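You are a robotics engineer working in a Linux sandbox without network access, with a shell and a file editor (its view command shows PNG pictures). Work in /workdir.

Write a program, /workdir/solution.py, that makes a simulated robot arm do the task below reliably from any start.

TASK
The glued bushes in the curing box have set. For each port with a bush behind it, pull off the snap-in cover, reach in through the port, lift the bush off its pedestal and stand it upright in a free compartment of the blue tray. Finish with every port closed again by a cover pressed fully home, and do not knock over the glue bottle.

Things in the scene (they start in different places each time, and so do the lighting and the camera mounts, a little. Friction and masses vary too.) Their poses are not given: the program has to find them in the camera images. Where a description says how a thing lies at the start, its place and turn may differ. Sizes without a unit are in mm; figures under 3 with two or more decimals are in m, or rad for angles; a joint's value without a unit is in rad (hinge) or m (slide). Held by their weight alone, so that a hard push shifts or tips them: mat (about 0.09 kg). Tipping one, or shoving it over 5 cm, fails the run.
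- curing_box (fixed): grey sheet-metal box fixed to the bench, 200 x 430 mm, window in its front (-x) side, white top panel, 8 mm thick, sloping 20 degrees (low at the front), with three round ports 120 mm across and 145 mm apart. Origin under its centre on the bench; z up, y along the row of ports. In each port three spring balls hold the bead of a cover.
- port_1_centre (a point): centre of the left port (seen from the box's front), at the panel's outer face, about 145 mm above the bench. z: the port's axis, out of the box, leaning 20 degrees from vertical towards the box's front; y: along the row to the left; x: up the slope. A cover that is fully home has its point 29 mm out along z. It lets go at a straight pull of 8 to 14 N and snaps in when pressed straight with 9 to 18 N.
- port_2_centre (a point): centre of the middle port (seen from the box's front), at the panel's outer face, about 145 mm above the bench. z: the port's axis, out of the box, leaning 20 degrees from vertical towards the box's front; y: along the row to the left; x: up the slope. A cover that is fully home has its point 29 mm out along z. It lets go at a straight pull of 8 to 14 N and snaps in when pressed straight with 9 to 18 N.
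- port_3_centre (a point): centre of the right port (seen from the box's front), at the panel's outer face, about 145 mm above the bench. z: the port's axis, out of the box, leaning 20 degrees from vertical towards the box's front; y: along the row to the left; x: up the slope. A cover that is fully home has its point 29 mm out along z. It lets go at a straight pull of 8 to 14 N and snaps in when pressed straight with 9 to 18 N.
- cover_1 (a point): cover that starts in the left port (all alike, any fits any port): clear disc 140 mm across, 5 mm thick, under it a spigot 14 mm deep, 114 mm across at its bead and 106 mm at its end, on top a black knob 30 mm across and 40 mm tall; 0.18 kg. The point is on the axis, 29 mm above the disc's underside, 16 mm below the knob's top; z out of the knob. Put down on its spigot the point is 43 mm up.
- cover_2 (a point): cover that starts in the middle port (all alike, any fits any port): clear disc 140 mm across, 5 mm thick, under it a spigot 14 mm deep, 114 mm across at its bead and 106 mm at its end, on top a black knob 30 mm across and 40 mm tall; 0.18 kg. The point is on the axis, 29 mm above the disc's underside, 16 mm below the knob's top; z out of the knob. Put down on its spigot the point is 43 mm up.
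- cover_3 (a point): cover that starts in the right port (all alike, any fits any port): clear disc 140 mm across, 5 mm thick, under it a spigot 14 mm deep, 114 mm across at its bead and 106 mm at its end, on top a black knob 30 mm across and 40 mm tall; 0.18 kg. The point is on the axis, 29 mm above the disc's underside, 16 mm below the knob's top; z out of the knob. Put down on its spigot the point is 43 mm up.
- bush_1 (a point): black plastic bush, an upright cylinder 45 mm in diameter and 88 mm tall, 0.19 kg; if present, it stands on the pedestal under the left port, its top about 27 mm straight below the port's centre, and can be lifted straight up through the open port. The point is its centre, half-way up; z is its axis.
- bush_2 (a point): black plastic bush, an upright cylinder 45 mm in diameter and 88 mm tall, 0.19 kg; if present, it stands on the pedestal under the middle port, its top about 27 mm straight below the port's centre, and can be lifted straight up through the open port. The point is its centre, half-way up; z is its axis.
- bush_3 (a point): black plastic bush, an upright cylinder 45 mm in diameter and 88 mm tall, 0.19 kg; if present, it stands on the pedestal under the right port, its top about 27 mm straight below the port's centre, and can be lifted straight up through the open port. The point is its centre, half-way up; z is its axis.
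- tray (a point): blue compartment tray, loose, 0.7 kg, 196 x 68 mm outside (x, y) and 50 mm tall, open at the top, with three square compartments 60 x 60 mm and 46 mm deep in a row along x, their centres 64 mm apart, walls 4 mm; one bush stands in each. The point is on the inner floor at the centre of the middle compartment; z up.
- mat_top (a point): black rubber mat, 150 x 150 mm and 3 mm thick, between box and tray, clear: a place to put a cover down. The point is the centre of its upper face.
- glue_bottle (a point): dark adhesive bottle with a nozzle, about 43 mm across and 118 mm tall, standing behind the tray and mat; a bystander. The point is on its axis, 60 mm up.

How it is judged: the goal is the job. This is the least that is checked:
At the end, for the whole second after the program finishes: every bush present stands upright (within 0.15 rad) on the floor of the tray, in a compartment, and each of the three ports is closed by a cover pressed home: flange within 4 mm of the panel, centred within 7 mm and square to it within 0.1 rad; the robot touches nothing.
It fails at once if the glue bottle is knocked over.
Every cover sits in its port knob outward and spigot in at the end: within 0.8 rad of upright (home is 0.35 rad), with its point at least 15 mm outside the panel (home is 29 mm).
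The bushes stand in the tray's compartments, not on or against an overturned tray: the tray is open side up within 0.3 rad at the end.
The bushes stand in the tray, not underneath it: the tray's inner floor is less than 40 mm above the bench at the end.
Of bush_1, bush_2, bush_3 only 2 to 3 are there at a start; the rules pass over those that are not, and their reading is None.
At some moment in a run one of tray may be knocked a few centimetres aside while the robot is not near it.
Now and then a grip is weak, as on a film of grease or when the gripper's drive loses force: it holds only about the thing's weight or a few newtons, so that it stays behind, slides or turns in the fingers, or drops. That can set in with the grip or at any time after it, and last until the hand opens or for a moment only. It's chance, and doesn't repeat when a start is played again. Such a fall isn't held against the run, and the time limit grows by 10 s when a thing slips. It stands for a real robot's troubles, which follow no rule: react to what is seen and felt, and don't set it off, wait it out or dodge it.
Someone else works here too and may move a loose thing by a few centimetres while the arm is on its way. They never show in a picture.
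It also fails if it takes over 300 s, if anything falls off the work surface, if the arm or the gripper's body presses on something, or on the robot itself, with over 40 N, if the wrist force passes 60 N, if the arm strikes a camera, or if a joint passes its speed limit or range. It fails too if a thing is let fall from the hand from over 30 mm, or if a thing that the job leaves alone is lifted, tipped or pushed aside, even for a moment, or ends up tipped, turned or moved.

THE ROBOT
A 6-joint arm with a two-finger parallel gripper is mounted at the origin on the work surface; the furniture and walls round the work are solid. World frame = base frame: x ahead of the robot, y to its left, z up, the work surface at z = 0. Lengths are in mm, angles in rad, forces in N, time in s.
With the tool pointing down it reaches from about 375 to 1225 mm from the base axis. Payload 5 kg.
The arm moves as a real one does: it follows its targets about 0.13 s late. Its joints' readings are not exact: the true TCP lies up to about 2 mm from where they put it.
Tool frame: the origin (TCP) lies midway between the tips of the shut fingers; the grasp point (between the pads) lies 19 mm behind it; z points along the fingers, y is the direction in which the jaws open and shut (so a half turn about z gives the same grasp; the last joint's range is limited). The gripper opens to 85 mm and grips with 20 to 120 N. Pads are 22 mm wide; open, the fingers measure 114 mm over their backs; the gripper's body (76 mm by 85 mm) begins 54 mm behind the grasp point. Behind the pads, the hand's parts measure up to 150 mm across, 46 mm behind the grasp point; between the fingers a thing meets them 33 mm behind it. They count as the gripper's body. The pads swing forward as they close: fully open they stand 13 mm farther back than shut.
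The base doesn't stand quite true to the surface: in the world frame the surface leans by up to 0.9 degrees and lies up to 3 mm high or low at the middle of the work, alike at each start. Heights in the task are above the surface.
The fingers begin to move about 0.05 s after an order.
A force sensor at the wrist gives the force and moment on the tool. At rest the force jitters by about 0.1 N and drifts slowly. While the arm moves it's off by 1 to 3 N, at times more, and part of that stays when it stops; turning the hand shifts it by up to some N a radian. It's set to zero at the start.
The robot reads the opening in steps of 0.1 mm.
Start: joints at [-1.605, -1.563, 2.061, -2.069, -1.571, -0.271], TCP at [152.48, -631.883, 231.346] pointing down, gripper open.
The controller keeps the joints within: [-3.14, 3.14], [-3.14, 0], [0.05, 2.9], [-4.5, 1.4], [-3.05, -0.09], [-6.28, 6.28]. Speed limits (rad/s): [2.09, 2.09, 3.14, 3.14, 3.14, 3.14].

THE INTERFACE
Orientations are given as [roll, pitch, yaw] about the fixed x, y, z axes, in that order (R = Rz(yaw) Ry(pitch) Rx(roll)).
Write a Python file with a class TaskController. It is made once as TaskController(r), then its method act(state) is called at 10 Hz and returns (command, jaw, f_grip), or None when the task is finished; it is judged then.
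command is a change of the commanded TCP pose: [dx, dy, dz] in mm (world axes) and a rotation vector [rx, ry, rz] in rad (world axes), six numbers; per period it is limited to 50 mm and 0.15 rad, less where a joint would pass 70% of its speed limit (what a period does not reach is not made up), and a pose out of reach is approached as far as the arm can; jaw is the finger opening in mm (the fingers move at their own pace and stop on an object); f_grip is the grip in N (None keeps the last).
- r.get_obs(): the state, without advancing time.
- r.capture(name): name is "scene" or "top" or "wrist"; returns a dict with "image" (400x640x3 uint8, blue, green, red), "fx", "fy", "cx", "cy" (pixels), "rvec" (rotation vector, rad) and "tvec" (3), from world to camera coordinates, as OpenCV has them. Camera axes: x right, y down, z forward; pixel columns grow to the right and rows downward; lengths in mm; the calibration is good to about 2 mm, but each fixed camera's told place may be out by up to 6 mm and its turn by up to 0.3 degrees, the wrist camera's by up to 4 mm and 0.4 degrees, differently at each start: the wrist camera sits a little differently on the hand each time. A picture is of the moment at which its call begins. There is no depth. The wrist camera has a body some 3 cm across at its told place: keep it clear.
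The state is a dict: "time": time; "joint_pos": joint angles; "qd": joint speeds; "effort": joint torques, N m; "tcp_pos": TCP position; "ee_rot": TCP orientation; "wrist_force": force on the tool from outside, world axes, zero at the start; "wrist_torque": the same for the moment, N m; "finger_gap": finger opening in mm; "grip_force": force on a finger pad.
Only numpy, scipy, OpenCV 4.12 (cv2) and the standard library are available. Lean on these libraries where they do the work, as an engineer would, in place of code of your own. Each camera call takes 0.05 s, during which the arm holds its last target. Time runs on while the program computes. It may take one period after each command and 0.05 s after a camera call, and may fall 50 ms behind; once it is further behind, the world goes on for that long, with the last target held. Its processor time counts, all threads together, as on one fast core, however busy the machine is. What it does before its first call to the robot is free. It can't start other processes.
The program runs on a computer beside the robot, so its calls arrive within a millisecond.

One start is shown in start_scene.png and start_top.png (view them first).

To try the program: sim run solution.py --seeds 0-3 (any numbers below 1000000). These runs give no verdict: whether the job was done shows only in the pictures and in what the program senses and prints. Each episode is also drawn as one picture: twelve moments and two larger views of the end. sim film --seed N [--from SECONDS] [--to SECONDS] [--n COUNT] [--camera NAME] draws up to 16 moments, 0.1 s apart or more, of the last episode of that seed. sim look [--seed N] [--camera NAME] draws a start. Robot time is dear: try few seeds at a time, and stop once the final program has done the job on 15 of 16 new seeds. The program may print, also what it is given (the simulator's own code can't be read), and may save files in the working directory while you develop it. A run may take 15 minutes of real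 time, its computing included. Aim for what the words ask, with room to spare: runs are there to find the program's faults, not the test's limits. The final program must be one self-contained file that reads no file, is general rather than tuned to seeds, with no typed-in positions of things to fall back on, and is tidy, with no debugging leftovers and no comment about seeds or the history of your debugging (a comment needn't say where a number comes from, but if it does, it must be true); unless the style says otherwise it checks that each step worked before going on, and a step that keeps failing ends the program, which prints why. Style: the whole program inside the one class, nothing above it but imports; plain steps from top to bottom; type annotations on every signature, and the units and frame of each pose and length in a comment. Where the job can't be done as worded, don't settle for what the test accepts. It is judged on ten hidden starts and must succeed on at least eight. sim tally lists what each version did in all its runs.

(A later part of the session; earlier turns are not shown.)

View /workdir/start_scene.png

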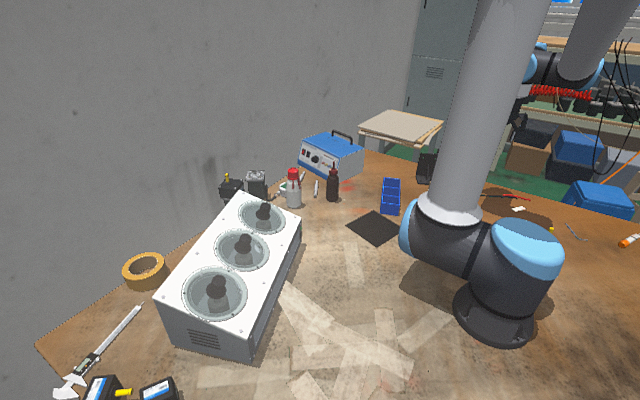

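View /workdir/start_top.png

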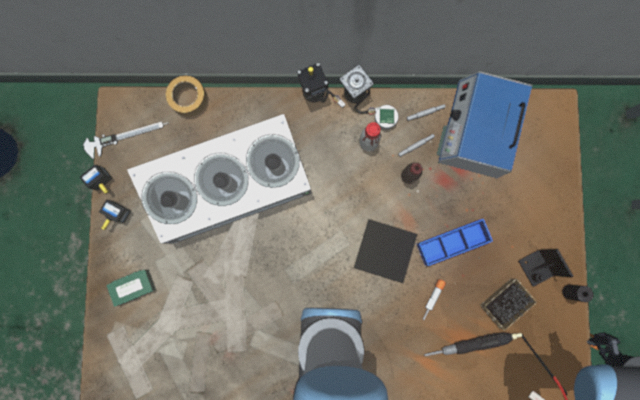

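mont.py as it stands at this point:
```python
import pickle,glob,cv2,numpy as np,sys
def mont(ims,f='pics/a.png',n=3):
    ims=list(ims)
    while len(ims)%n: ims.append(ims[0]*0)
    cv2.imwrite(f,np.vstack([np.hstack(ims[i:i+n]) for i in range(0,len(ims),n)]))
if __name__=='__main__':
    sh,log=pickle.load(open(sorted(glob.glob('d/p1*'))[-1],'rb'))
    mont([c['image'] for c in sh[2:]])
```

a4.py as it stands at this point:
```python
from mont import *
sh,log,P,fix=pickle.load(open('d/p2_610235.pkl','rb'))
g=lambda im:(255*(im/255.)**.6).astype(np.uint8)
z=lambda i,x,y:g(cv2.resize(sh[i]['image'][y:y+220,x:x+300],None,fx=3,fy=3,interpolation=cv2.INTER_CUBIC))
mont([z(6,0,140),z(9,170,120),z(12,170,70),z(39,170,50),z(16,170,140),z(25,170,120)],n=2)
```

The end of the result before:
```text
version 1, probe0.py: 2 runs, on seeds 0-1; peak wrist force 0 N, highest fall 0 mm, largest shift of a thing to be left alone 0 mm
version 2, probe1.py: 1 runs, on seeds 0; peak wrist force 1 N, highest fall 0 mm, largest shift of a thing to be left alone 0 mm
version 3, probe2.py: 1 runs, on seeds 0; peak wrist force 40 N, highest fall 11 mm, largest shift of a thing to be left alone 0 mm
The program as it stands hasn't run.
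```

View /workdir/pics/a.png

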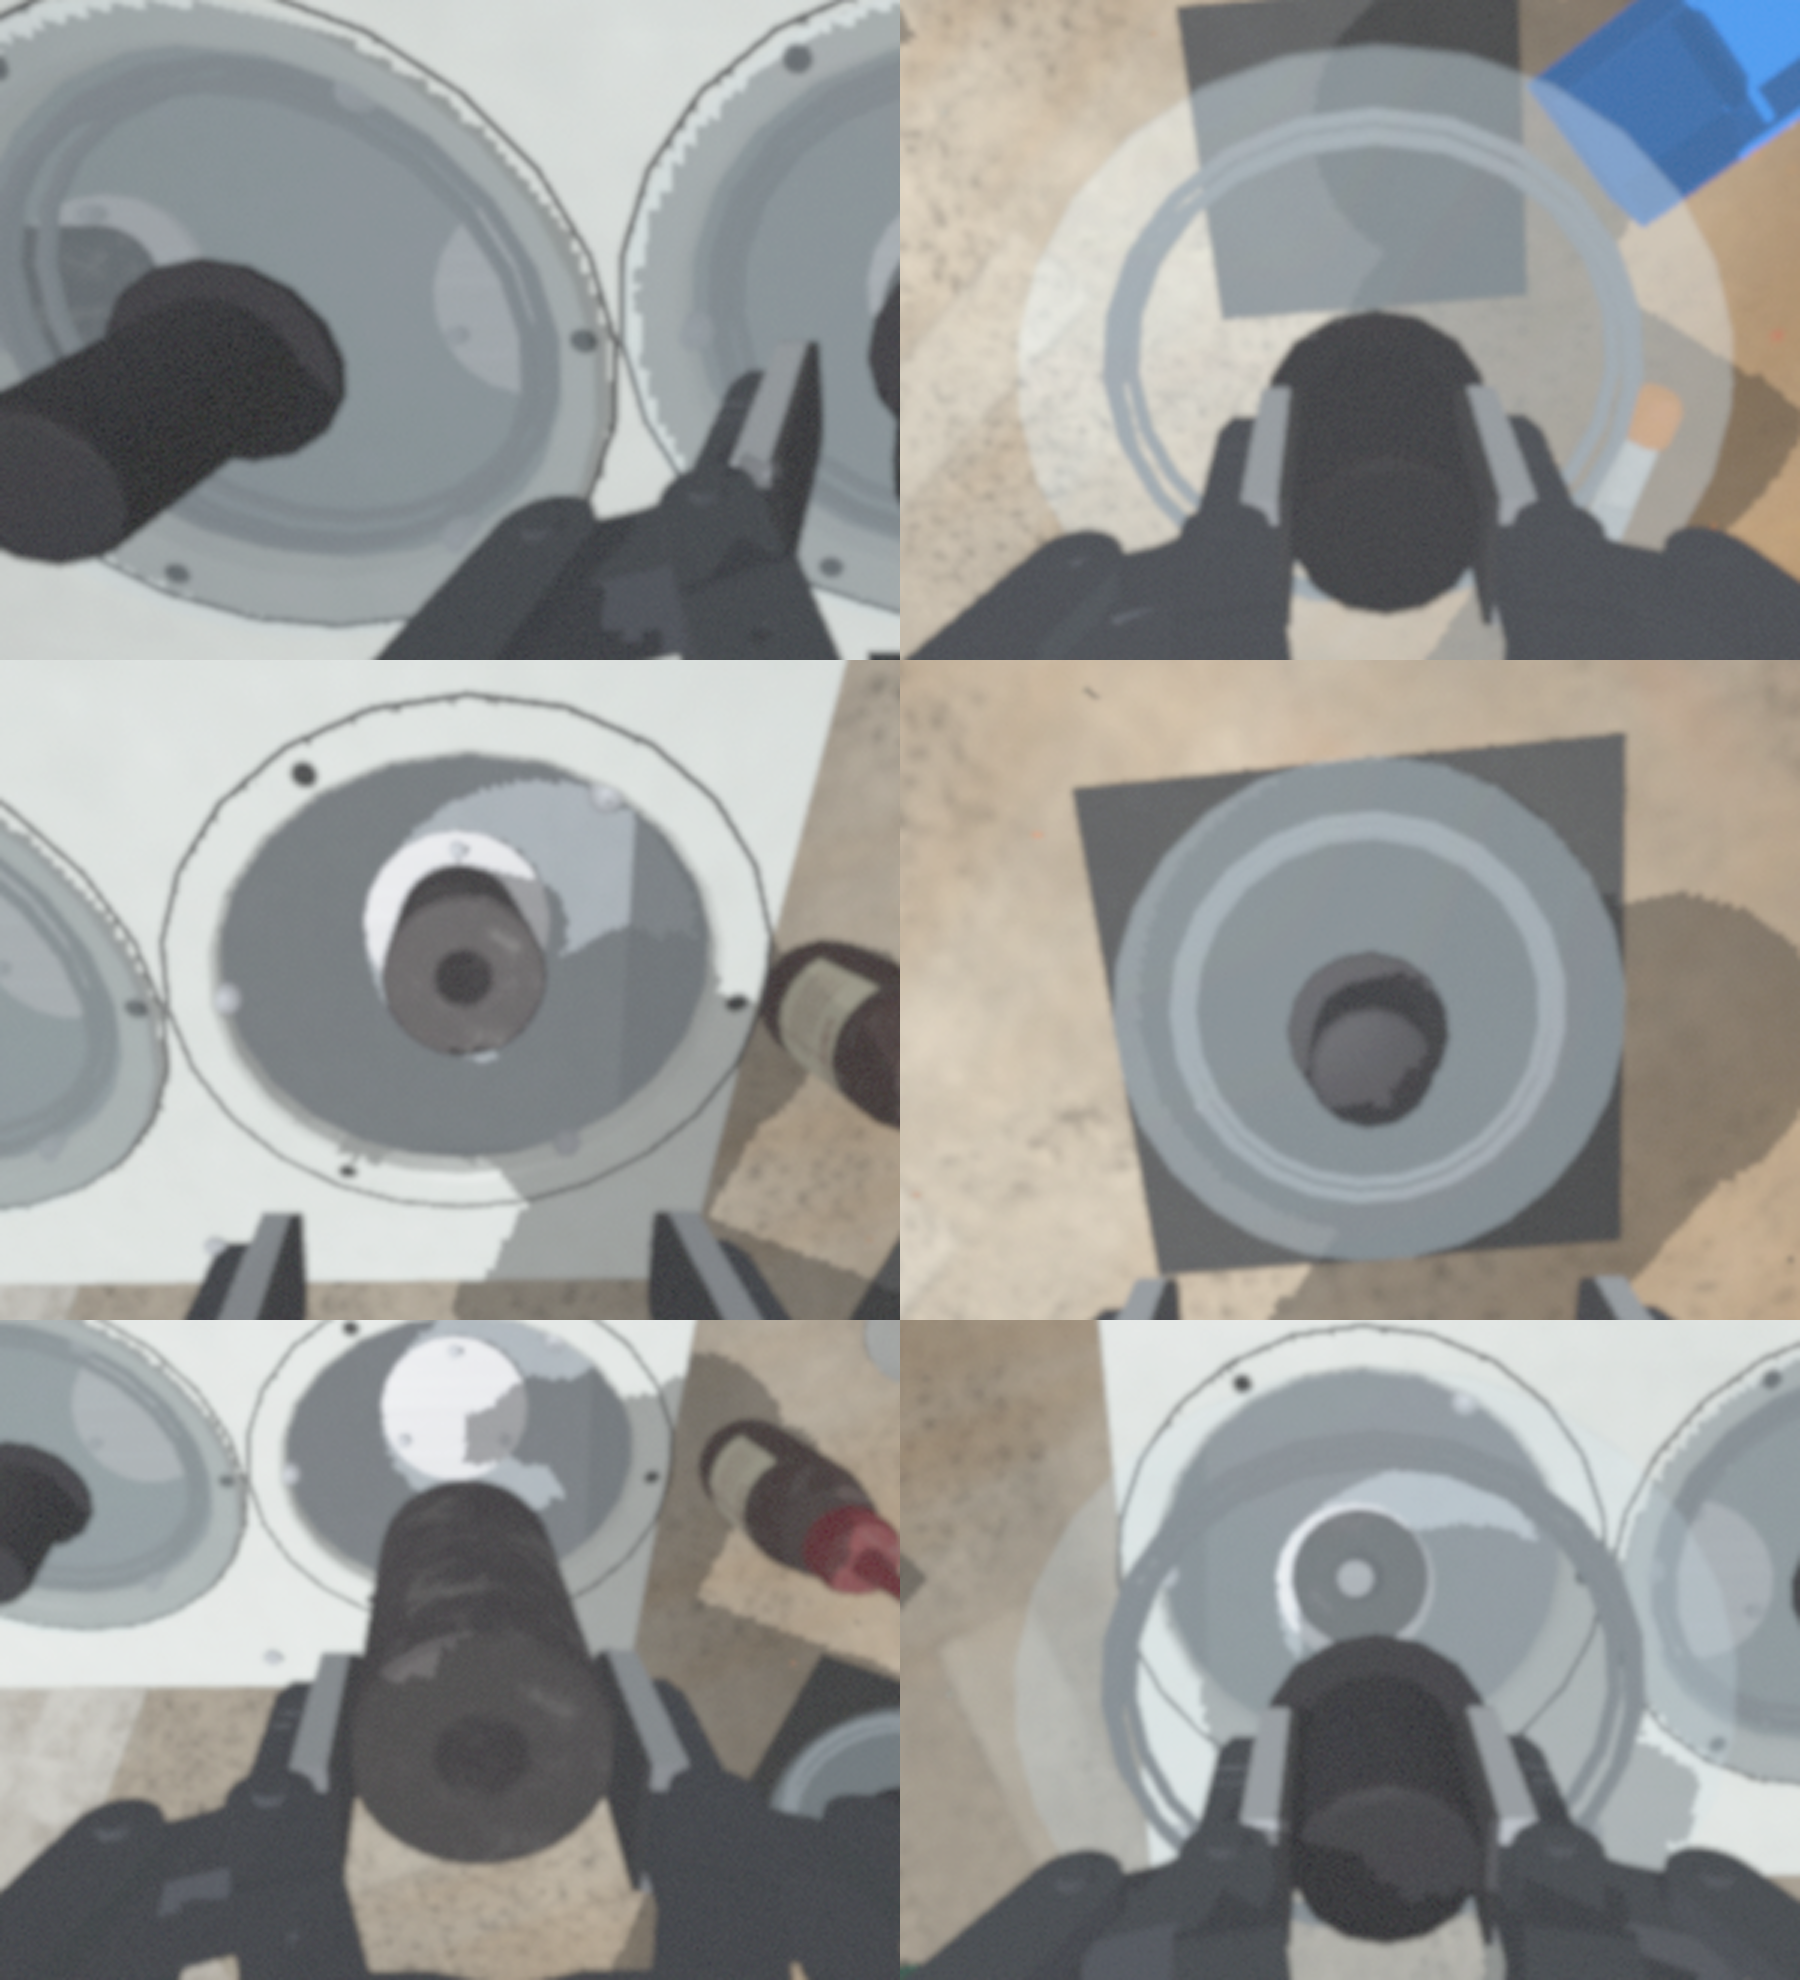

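```bash
cd /workdir; mkdir -p src; cat > src/head.py <<'E'
from __future__ import annotations

from types import SimpleNamespace
from typing import Any, Generator, Sequence

import cv2
import numpy as np
from scipy.ndimage import gaussian_filter1d
from scipy.optimize import least_squares
from scipy.spatial.transform import Rotation


class TaskController:
    """Moves the bushes from the curing box to the tray and closes the box again.

    Lengths are in mm, angles in rad, forces in N, times in s. A pose is a 4x4 matrix, in the
    world frame unless its comment says otherwise. The frames used are:
      panel  centre of the middle port; z out of the box, x up the slope, y to the left
      port   the same at each port's centre
      bench  on the bench under the box's centre; z up, y along the row of ports
      cover  centre of the disc's underside; z out of the knob (equals the port frame when home)
      bush   its centre; z along its axis
      tray   on the bench under its centre; z up, x along the compartments
      hand   the TCP; z back towards the wrist, x towards the camera (the tool frame, flipped)
    """

    Steps = Generator[tuple, None, Any]  # yields one robot command per period
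    Shape = list[tuple[str, np.ndarray]]  # convex solids: (look of the edge, corners in mm)

    class Failed(Exception):
        """The job cannot go on."""

    class Lost(Exception):
        """The thing being handled is not where it should be and has to be found again."""

    PERIOD = 0.1
    FLIP = np.diag([1.0, -1.0, -1.0, 1.0])  # the tool frame in the hand frame
    TRIES = 4
    GRIP = 70.0
    STIFFNESS = 25.0  # N/mm, of the arm against something solid

    SLOPE = np.radians(20.0)
    PORT_HEIGHT = 145.0  # bench z
    PORT_Y = (145.0, 0.0, -145.0)  # panel y of ports 1, 2, 3
    KNOB_TOP = 45.0  # cover z
    KNOB_GRIP = 14.0  # cover z of the TCP when it grips the knob
    SPIGOT = 14.0  # depth below the disc
    BUSH_HALF, BUSH_RADIUS = 44.0, 22.5
    BUSH_SUNK = 27.0  # depth of a bush's top below its port's centre
    BUSH_GRIP = 23.0  # bush z of the TCP when it grips the bush
    TRAY_RIM, TRAY_FLOOR, TRAY_PITCH = 50.0, 4.0, 64.0  # tray z, z and x
    MAT_TOP = 3.0  # bench z

    def __init__(self, r: Any) -> None:
        self.robot = r
        self.state = r.get_obs()
        self.target = self._hand()  # commanded hand pose
        self.home = self.target.copy()  # hand pose that leaves the top camera a clear view
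        self.jaw = 85.0
        self.holding = False
        self.mount = np.eye(4)  # correction of the wrist camera's pose, in its own frame
        self.panel = self.bench = self.mat = self.tray = np.eye(4)  # set by the first look
        self.first_view = SimpleNamespace()
        self.filled: list[int] = []  # compartments in use, as multiples of TRAY_PITCH in tray x

        self.panel_shape = [("white", self._block(106.8, 215.3, 0.0, 0.0))] + [
            ("line", self._cylinder(71.2, 0.4, 0.4) + (0.0, y, 0.0)) for y in self.PORT_Y]
        self.knob_shape = [("dark", self._cylinder(21.0, 5.0, 8.0)),
                           ("dark", self._cylinder(15.0, 5.0, self.KNOB_TOP))]
        self.cover_shape = self.knob_shape + [("clear", self._cylinder(70.0, 0.0, 5.0))]
        self.bush_shape = [
            ("dark", self._cylinder(self.BUSH_RADIUS, -self.BUSH_HALF, self.BUSH_HALF))]
        self.tray_shape = [("blue", self._block(98.0, 34.0, 0.0, self.TRAY_RIM))]
        self.mat_shape = [("dark", self._block(75.0, 75.0, 0.0, self.MAT_TOP))]
        self.script = self._job()

    def act(self, state: dict) -> tuple | None:
        self.state = state
        try:
            return next(self.script, None)
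        except self.Failed as reason:
            print(f"Stopped at {state['time']:.1f} s: {reason}")
            return None

E
cat > src/vision.py <<'E'
    # ------------------------------------------------------------------ vision

    def _capture(self, camera: str) -> SimpleNamespace:
        """Takes a picture; `told` is the world frame in the camera's frame, as calibrated."""
        self.state = self.robot.get_obs()
        shot = self.robot.capture(camera)
        view = SimpleNamespace(
            image=shot["image"], maps={}, on_wrist=camera == "wrist", hand=self._hand(),
            focal=np.array([shot["fx"], shot["fy"]]), centre=np.array([shot["cx"], shot["cy"]]),
            told=self._pose(np.ravel(shot["tvec"]), np.ravel(shot["rvec"])),
            free=np.ones(shot["image"].shape[:2], np.float32))
        if view.on_wrist:
            for solid in self._hand_solids(self.state["finger_gap"]):
                pixels = self._project(view, view.hand, solid).round().astype(np.int32)
                cv2.fillConvexPoly(view.free, cv2.convexHull(pixels), 0.0)
        return view

    def _hand_solids(self, gap: float) -> list[np.ndarray]:
        """Corners, in the hand frame, of blocks that enclose the gripper's parts."""
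        tip = 13.0 * (gap / 85.0) ** 2
        solids = [self._block(38.0, 45.0, 72.0, 120.0)]
        for side in (-1.0, 1.0):
            solids.append(self._block(13.0, 9.0, tip - 2.0, 70.0) + (0, side * (gap / 2 + 7.0), 0))
            solids.append(self._block(20.0, 30.0, tip + 37.0, 100.0)
                          + (0, side * (gap / 4 + 37.0), 0))
        return solids

    def _camera(self, view: SimpleNamespace, mount: np.ndarray | None = None) -> np.ndarray:
        """The world frame in the camera's frame, corrected for the wrist camera's mount."""
        if not view.on_wrist:
            return view.told
        return (self.mount if mount is None else mount) @ view.told

    def _project(self, view: SimpleNamespace, pose: np.ndarray, points: np.ndarray,
                 mount: np.ndarray | None = None) -> np.ndarray:
        """Pixels of points that are given in the frame `pose`."""
        seen = self._apply(self._camera(view, mount) @ pose, points)
        return seen[..., :2] / np.maximum(seen[..., 2:], 5.0) * view.focal + view.centre

    @staticmethod
    def _map(view: SimpleNamespace, look: str) -> np.ndarray:
        """An image that is higher inside things of that look, by 1 or more at a clear edge."""
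        if look not in view.maps:
            blue, green, red = cv2.split(view.image.astype(np.float32))
            if look == "dark":
                value = -4.0 * np.log(np.maximum(np.maximum(blue, green), red) + 20.0)
            elif look == "blue":
                value = 3.5 * (blue - red) / (blue + red + 40.0)
            elif look == "clear":
                value = cv2.GaussianBlur(blue - red, (0, 0), 1.0) / 6.0
            else:
                value = np.minimum(np.minimum(blue, green), red) / 30.0
            view.maps[look] = value
        return view.maps[look]

    @staticmethod
    def _sample(image: np.ndarray, pixels: np.ndarray) -> np.ndarray:
        """Values of an image at an (n, m, 2) array of pixels; 0 outside it."""
        return cv2.remap(image, pixels.astype(np.float32), None, cv2.INTER_LINEAR)

    def _outline(self, view: SimpleNamespace, shape: Shape,
                 pose: np.ndarray) -> list[tuple[str, np.ndarray, np.ndarray]]:
        """For each solid: its look, outline points (shape's frame), their outward image normals."""
        hulls = []
        for look, corners in shape:
            pixels = self._project(view, pose, corners).astype(np.float32)
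            order = cv2.convexHull(pixels, returnPoints=False).ravel()
            hulls.append((look, corners[order], pixels[order]))
        parts = []
        for look, corners, pixels in hulls:
            sides = np.roll(pixels, -1, axis=0) - pixels
            lengths = np.linalg.norm(sides, axis=1) + 1e-9
            ends = np.cumsum(lengths)
            along = (np.arange(100) + 0.5) / 100 * ends[-1]
            side = np.searchsorted(ends, along)
            share = (1.0 - (ends[side] - along) / lengths[side])[:, None]
            points = corners[side] + share * (np.roll(corners, -1, axis=0) - corners)[side]
            normals = sides[side, ::-1] * (1.0, -1.0) / lengths[side, None]
            keep = np.ones(len(points), bool)
            for other_look, _, other in hulls:
                if other_look == look == "dark" and other is not pixels:
                    keep &= [cv2.pointPolygonTest(other, (float(u), float(v)), False) < 0
                             for u, v in pixels[side] + share * sides[side]]
            if keep.any():
                parts.append((look, points[keep], normals[keep]))
        return parts

    def _match(self, view: SimpleNamespace, shape: Shape, pose: np.ndarray,
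               shifts: np.ndarray) -> np.ndarray:
        """For each shift of `pose` (world axes): the share of the outline that the picture shows."""
        found, seen, count = np.zeros(len(shifts)), np.zeros(len(shifts)), 0
        for look, points, normals in self._outline(view, shape, pose):
            pixels = self._project(view, np.eye(4), self._apply(pose, points) + shifts[:, None])
            inner, outer = pixels - 2.0 * normals, pixels + 2.0 * normals
            free = self._sample(view.free, inner) * self._sample(view.free, outer) > 0.99
            image = self._map(view, look)
            step = np.clip(self._sample(image, inner) - self._sample(image, outer), 0.0, 1.0)
            found += (step * free).sum(axis=1)
            seen += free.sum(axis=1)
            count += len(points)
        return found / (seen + 0.15 * (count - seen) + 1e-9)

    def _score(self, view: SimpleNamespace, shape: Shape, pose: np.ndarray) -> float:
        return float(self._match(view, shape, pose, np.zeros((1, 3)))[0])

    def _search(self, view: SimpleNamespace, shape: Shape, poses: Sequence[np.ndarray],
                plane: np.ndarray, radius: float, step: float) -> np.ndarray:
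        """The best match among `poses`, each shifted up to `radius` in the xy plane of `plane`."""
        ticks = np.arange(-radius, radius + step / 2, step)
        grid = np.stack(np.meshgrid(ticks, ticks, 0.0), axis=-1).reshape(-1, 3)
        shifts = grid[np.linalg.norm(grid, axis=1) <= radius] @ plane[:3, :3].T
        scores = np.array([self._match(view, shape, pose, shifts) for pose in poses])
        which, where = np.unravel_index(scores.argmax(), scores.shape)
        return self._pose(shifts[where]) @ poses[which]

    def _edges(self, view: SimpleNamespace, shape: Shape, pose: np.ndarray,
               reach: float) -> tuple[np.ndarray, np.ndarray, np.ndarray]:
        """Outline points that have an edge within `reach` pixels, its pixels and its normals."""
        offsets = np.arange(-reach - 2.0, reach + 2.1, 0.25)
        found = [(np.zeros((0, 3)), np.zeros((0, 2)), np.zeros((0, 2)))]
        for look, points, normals in self._outline(view, shape, pose):
            lines = (self._project(view, pose, points)[:, None]
                     + normals[:, None] * offsets[:, None])
            profile = self._sample(self._map(view, look), lines)
            if look == "line":
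                strength = 60.0 * gaussian_filter1d(profile, 3.0, order=2)
            else:
                strength = -12.0 * gaussian_filter1d(profile, 3.0, order=1)
            strength = strength[:, 8:-8]
            best = strength.argmax(axis=1)
            good = ((strength.max(axis=1) > 0.5) & (best > 0) & (best < strength.shape[1] - 1)
                    & (self._sample(view.free, lines).min(axis=1) > 0.99))
            found.append((points[good], lines[good, best[good] + 8], normals[good]))
        return tuple(np.concatenate(column) for column in zip(*found))

    def _fit(self, views: Sequence[SimpleNamespace], shape: Shape, guess: np.ndarray,
             spread: Sequence[float], reaches: Sequence[float] = (5.0, 3.0, 2.0),
             calibrate: bool = False) -> np.ndarray:
        """Moves `guess` until the shape's outline lies on the edges in the pictures.

        `spread` is how far the guess may be out: three shifts and three turns in its own frame,
        0 for none. With `calibrate` the wrist camera's mount is fitted and stored as well.
        """
        scale = np.r_[spread, np.repeat((2.0, 0.003), 3) * calibrate]
        loose = scale > 0

        def unpack(x: np.ndarray) -> tuple[np.ndarray, np.ndarray]:
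            change = np.zeros(12)
            change[loose] = x * scale[loose]
            mount = self._pose(change[6:9], change[9:]) if calibrate else self.mount
            return guess @ self._pose(change[:3], change[3:6]), mount

        def residuals(x: np.ndarray) -> np.ndarray:
            pose, mount = unpack(x)
            misses = np.concatenate([
                np.sum((self._project(view, pose, points, mount) - pixels) * normals, axis=1)
                for view, (points, pixels, normals) in zip(views, edges)])
            return np.r_[misses / np.sqrt(1.0 + (3.0 * misses / reach) ** 2), x]

        x, fitted = np.zeros(loose.sum()), guess
        for reach in reaches:
            edges = [self._edges(view, shape, fitted, reach) for view in views]
            x = least_squares(residuals, x, method="lm", ftol=1e-4).x
            fitted, self.mount = unpack(x)
        return fitted

E
cat > src/geom.py <<'E'
    # ------------------------------------------------------------------ geometry

    @staticmethod
    def _pose(shift: Sequence[float] = (0, 0, 0), turn: Sequence[float] = (0, 0, 0)) -> np.ndarray:
        """The pose with this position and this rotation vector."""
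        pose = np.eye(4)
        pose[:3, :3] = cv2.Rodrigues(np.array(turn, float))[0]
        pose[:3, 3] = shift
        return pose

    def _at(self, frame: np.ndarray, x: float = 0.0, y: float = 0.0, z: float = 0.0,
            yaw: float = 0.0, pitch: float = 0.0) -> np.ndarray:
        """The pose at x, y, z of `frame`, turned by `yaw` about z and then `pitch` about its y."""
        return frame @ self._pose((x, y, z), (0, 0, yaw)) @ self._pose(turn=(0, pitch, 0))

    @staticmethod
    def _apply(pose: np.ndarray, points: np.ndarray) -> np.ndarray:
        return points @ pose[:3, :3].T + pose[:3, 3]

    @staticmethod
    def _local(frame: np.ndarray, pose: np.ndarray) -> np.ndarray:
        """The position of `pose` in `frame`."""
        return frame[:3, :3].T @ (pose[:3, 3] - frame[:3, 3])

    @staticmethod
    def _block(half_x: float, half_y: float, low: float, high: float) -> np.ndarray:
        return np.array([(x, y, z) for x in (-half_x, half_x) for y in (-half_y, half_y)
                         for z in (low, high)])

    @staticmethod
    def _cylinder(radius: float, low: float, high: float) -> np.ndarray:
        return np.array([(radius * np.cos(a), radius * np.sin(a), z) for z in (low, high)
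                         for a in np.linspace(0.0, 2 * np.pi, 48, endpoint=False)])

    def _hand(self) -> np.ndarray:
        """The measured hand pose."""
        turn = Rotation.from_euler("xyz", self.state["ee_rot"]).as_rotvec()
        return self._pose(self.state["tcp_pos"], turn) @ self.FLIP
E
cat > off.py <<'E'
from mont import *
import time
from scipy.spatial.transform import Rotation as R
np.set_printoptions(precision=2,suppress=True,linewidth=200)
class Fake:
    def get_obs(s): return s.c['st']
    def capture(s,n): return s.c
def make(src,sh):
    ns={}; exec(src,ns); f=Fake(); f.c=sh[0]; T=ns['TaskController']; T._job=lambda s:None; t=T(f)
    def V(i):
        f.c=sh[i]; return t._capture(sh[i].get('cam') or ('top' if sh[i]['tag']=='top' else 'wrist'))
    return t,V
def draw(t,v,items,k=1.5,txt=''):
    im=(255*(v.image/255.)**.7).astype(np.uint8); im[...,1][v.free<.5]+=25
    im=cv2.resize(im,None,fx=k,fy=k)
    for shape,pose in items:
        for look,p,n in t._outline(v,shape,pose):
            for q in t._project(v,pose,p)[::2]: cv2.circle(im,tuple(int(a) for a in np.clip((q+.5)*k,-999,9999)),1,(0,0,255),-1)
    cv2.putText(im,txt,(5,20),0,.6,(0,255,255),2)
    return im
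def six(T): return np.r_[T[:3,3],np.degrees(R.from_matrix(T[:3,:3]).as_rotvec())]
E
cat > a5.py <<'E'
from off import *
sh,log,P,fix=pickle.load(open('d/p2_610235.pkl','rb'))
t,V=make(''.join(open('src/%s.py'%n).read() for n in('head','vision','geom')),sh)
S=[V(i) for i in (1,2,3,4)]
t0=time.time();P=t._fit(S,t.panel_shape,P,[8,8,8,.02,.02,.03],(12,8,5,3,2),True);print(time.time()-t0,six(P),six(t.mount))
d=60-11.3-45+t._local(t._at(P,y=145),t._at(pickle.load(open('d/p2_610235.pkl','rb'))[2],y=145))[2];print(d)
P=t._fit(S,t.panel_shape,t._at(P,z=d),[8,8,0,.02,.02,.03],(5,3,2),True);print(six(P),six(t.mount))
ims=[]
for i in(5,6,22,23,27,42,43):
    v=V(i);port=t._at(P,y=-145 if i in(5,6,27) else 145)
    c=t._fit([v],t.knob_shape,port,[5,5,5,.1,.1,0]);c2=t._fit([v],t.knob_shape,port,[5,5,0,0,0,0])
    print(i,six(np.linalg.inv(port)@c),six(np.linalg.inv(port)@c2)[:2],t._score(v,t.knob_shape,c2),t._score(v,t.knob_shape,port))
    if i==6: ims.append(draw(t,v,[(t.cover_shape,c2),(t.knob_shape,t._at(P))]))
for i in(7,8,9,24,25,26,41):
    v=V(i);g=t._at(v.hand,z=-11)
    for s in(t.knob_shape,t.cover_shape):
        c=t._fit([v],s,g,[4,1,6,0,.2,0],(8,5,3,2));print(i,six(np.linalg.inv(v.hand)@c),round(t._score(v,s,c),2),end='')
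    print()
    if i in(9,25): ims.append(draw(t,v,[(t.cover_shape,c)]))
for i in(16,17,18,19,32,33,34,35):
    v=V(i);g=t._at(v.hand,z=-23)
    c=t._fit([v],t.bush_shape,g,[4,1,8,0,.2,0],(8,5,3,2));print(i,six(np.linalg.inv(v.hand)@c),t._score(v,t.bush_shape,c))
    if i==35: ims.append(draw(t,v,[(t.bush_shape,c)]))
B=t._at(t._at(P,pitch=t.SLOPE),z=-145)
for i in(12,13,28,29):
    v=V(i);g=t._at(B,y=-145 if i<20 else 145,z=145-27-44)
    c=t._fit([v],t.bush_shape,g,[3,3,0,0,0,0]);print(i,t._local(g,c),t._score(v,t.bush_shape,c))
    if i==12: ims.append(draw(t,v,[(t.bush_shape,c)]))
l=t._local(B,t._pose((471,-206,0)))
for i in(10,11,38,39,40):
    v=V(i);g=t._at(B,l[0]+20,l[1]-30,17);t0=time.time()
    c=t._search(v,t.cover_shape,[g],B,80,2.5)
    c=t._fit([v],t.cover_shape,c,[5,5,3,0,0,0]);print(i,six(c)[:3],t._local(B,c),t._score(v,t.cover_shape,c),t._score(v,t.knob_shape,c),time.time()-t0)
    if i==39: ims.append(draw(t,v,[(t.cover_shape,c)]))
l=t._local(B,t._pose((502,-387,0)))
for i in(17,18,33,34,35,36):
    v=V(i);t0=time.time()
    c=t._search(v,t.tray_shape,[t._at(B,l[0],l[1],0,yaw=-1.4+a) for a in np.arange(-.36,.37,.06)],B,75,3)
    c=t._fit([v],t.tray_shape,c,[8,8,0,0,0,.1]);print(i,six(c),t._score(v,t.tray_shape,c),time.time()-t0)
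    if i in(35,17): ims.append(draw(t,v,[(t.tray_shape,c)]))
mont(ims,n=2)
E
python3 a5.py
```

View /workdir/pics/a.png

```text
0.299929141998291 [604.88 231.68 139.71   2.03 -19.71  14.63] [ 0.07  3.4  -3.63 -0.06 -0.03 -0.25]
2.7322407680220433
[604.13 231.49 142.34   1.98 -19.36  14.67] [ 0.24  3.64 -0.79  0.18 -0.06 -0.2 ]
5 [-1.51 -0.01 -0.77 -0.48  2.54 -0.  ] [-0.86  0.04] 0.9999999999913043 0.9999999999913043
6 [ 0.59  0.36  2.48  0.24 -2.06 -0.  ] [-0.87  0.08] 0.8945194524583667 0.8902846455612191
22 [ 0.43 -0.27  0.08 -1.01  2.02 -0.  ] [ 1.08 -0.21] 0.9999999999913792 0.9999999999913043
23 [ 1.91 -0.11  2.88 -0.05 -2.17 -0.  ] [ 0.27 -0.44] 0.8817635270423279 0.8783783783665083
27 [-2.35 -1.06 -1.46 -0.61  3.13 -0.  ] [-1.45 -1.  ] 0.9999999999913792 0.9976459668943479
42 [-0.14 -0.24  0.04 -1.05  3.1  -0.  ] [ 0.37 -0.11] 0.9999999999915966 0.9894606313847766
43 [-0.62 -0.26 -1.52 -0.35  3.9  -0.  ] [ 0.39 -0.21] 0.963855421676649 0.961945031702305
7 [  1.38  -0.71 -10.    -0.    -2.4   -0.  ] 0.717 [ -0.14  -0.8  -12.2   -0.     0.16  -0.  ] 0.78
8 [  0.87  -0.74 -10.    -0.    -0.53   0.  ] 0.78 [ -0.15  -0.8  -12.03   0.     0.24   0.  ] 0.8
9 [  0.74  -0.85 -10.01   0.    -0.98  -0.  ] 0.79 [ -0.18  -0.81 -11.87   0.    -0.35  -0.  ] 0.73
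24 [ 1.11 -0.78 -9.7  -0.   -4.52  0.  ] 0.6924 [ -0.31  -0.76 -10.73   0.    -0.44   0.  ] 0.79
25 [ 0.57 -0.73 -9.54 -0.   -2.41  0.  ] 0.725 [ -0.32  -0.73 -10.66   0.    -0.61   0.  ] 0.79
26 [ 0.97 -0.7  -9.44  0.   -4.4  -0.  ] 0.6926 [ -0.34  -0.8  -10.6    0.    -1.12   0.  ] 0.79
41 [  2.61  -0.92 -10.15   0.    -2.27   0.  ] 0.7341 [  1.54  -1.01 -12.22   0.    -0.98   0.  ] 0.8
16 [ -1.18  -0.6  -21.28   0.     0.54  -0.  ] 0.8284023668475661
17 [ -0.8   -0.73 -22.44  -0.     1.4    0.  ] 0.8086785009702431
18 [ -0.83  -0.73 -21.81  -0.     1.11   0.  ] 0.7693935898247223
19 [ -0.81  -0.76 -23.64   0.     1.61   0.  ] 0.7991092538770054
32 [ -1.44  -0.25 -21.19   0.    -0.34  -0.  ] 0.822467402190121
33 [ -0.7   -0.41 -22.23   0.     1.12  -0.  ] 0.7920733570190943
34 [ -0.14  -0.27 -22.74   0.     2.17  -0.  ] 0.8341416100711128
35 [ -1.13  -0.39 -24.11   0.     1.16   0.  ] 0.8341416100711128
12 [ 0.15 -0.49  0.  ] 0.9672462463282181
13 [ 0.87 -0.04 -0.  ] 0.99999999999
28 [ 1.48 -0.01  0.  ] 0.978971862783179
29 [2.16 0.19 0.  ] 0.99999999999
10 [ 470.81 -207.62   18.77] [-239.23 -389.64   15.36] 0.9857393044734265 0.9999999999913792 0.17269468307495117
11 [ 470.49 -207.46   19.48] [-239.5  -389.42   16.07] 0.9999999999952154 0.9999999999908257 0.13360023498535156
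38 [ 471.75 -208.27   19.46] [-238.49 -390.51   16.05] 0.9999999999951924 0.9999999999907407 0.12462210655212402
39 [ 472.29 -208.34   18.26] [-237.97 -390.71   14.85] 0.9999999999952607 0.999999999990991 0.11761188507080078
40 [ 472.4  -208.15   18.75] [-237.82 -390.56   15.34] 0.984848484843511 0.9999999999913043 0.1218414306640625
17 [ 501.78 -396.69    5.34   -0.84    0.04  -62.58] 0.8893054444291281 0.4804387092590332
18 [ 515.62 -440.78    5.74   -0.84    0.04  -62.66] 0.9252669039014196 0.44938087463378906
33 [ 515.62 -440.7     5.74   -0.84    0.04  -62.69] 0.9076046997025847 0.42015528678894043
34 [ 518.81 -447.47    5.79   -0.84    0.04  -62.52] 0.6567592630568508 0.41202378273010254
35 [ 518.95 -447.41    5.79   -0.84    0.04  -62.58] 0.728027295300155 0.4586665630340576
36 [ 515.23 -440.49    5.74   -0.84    0.04  -62.51] 0.9965055084128864 0.33702611923217773
```

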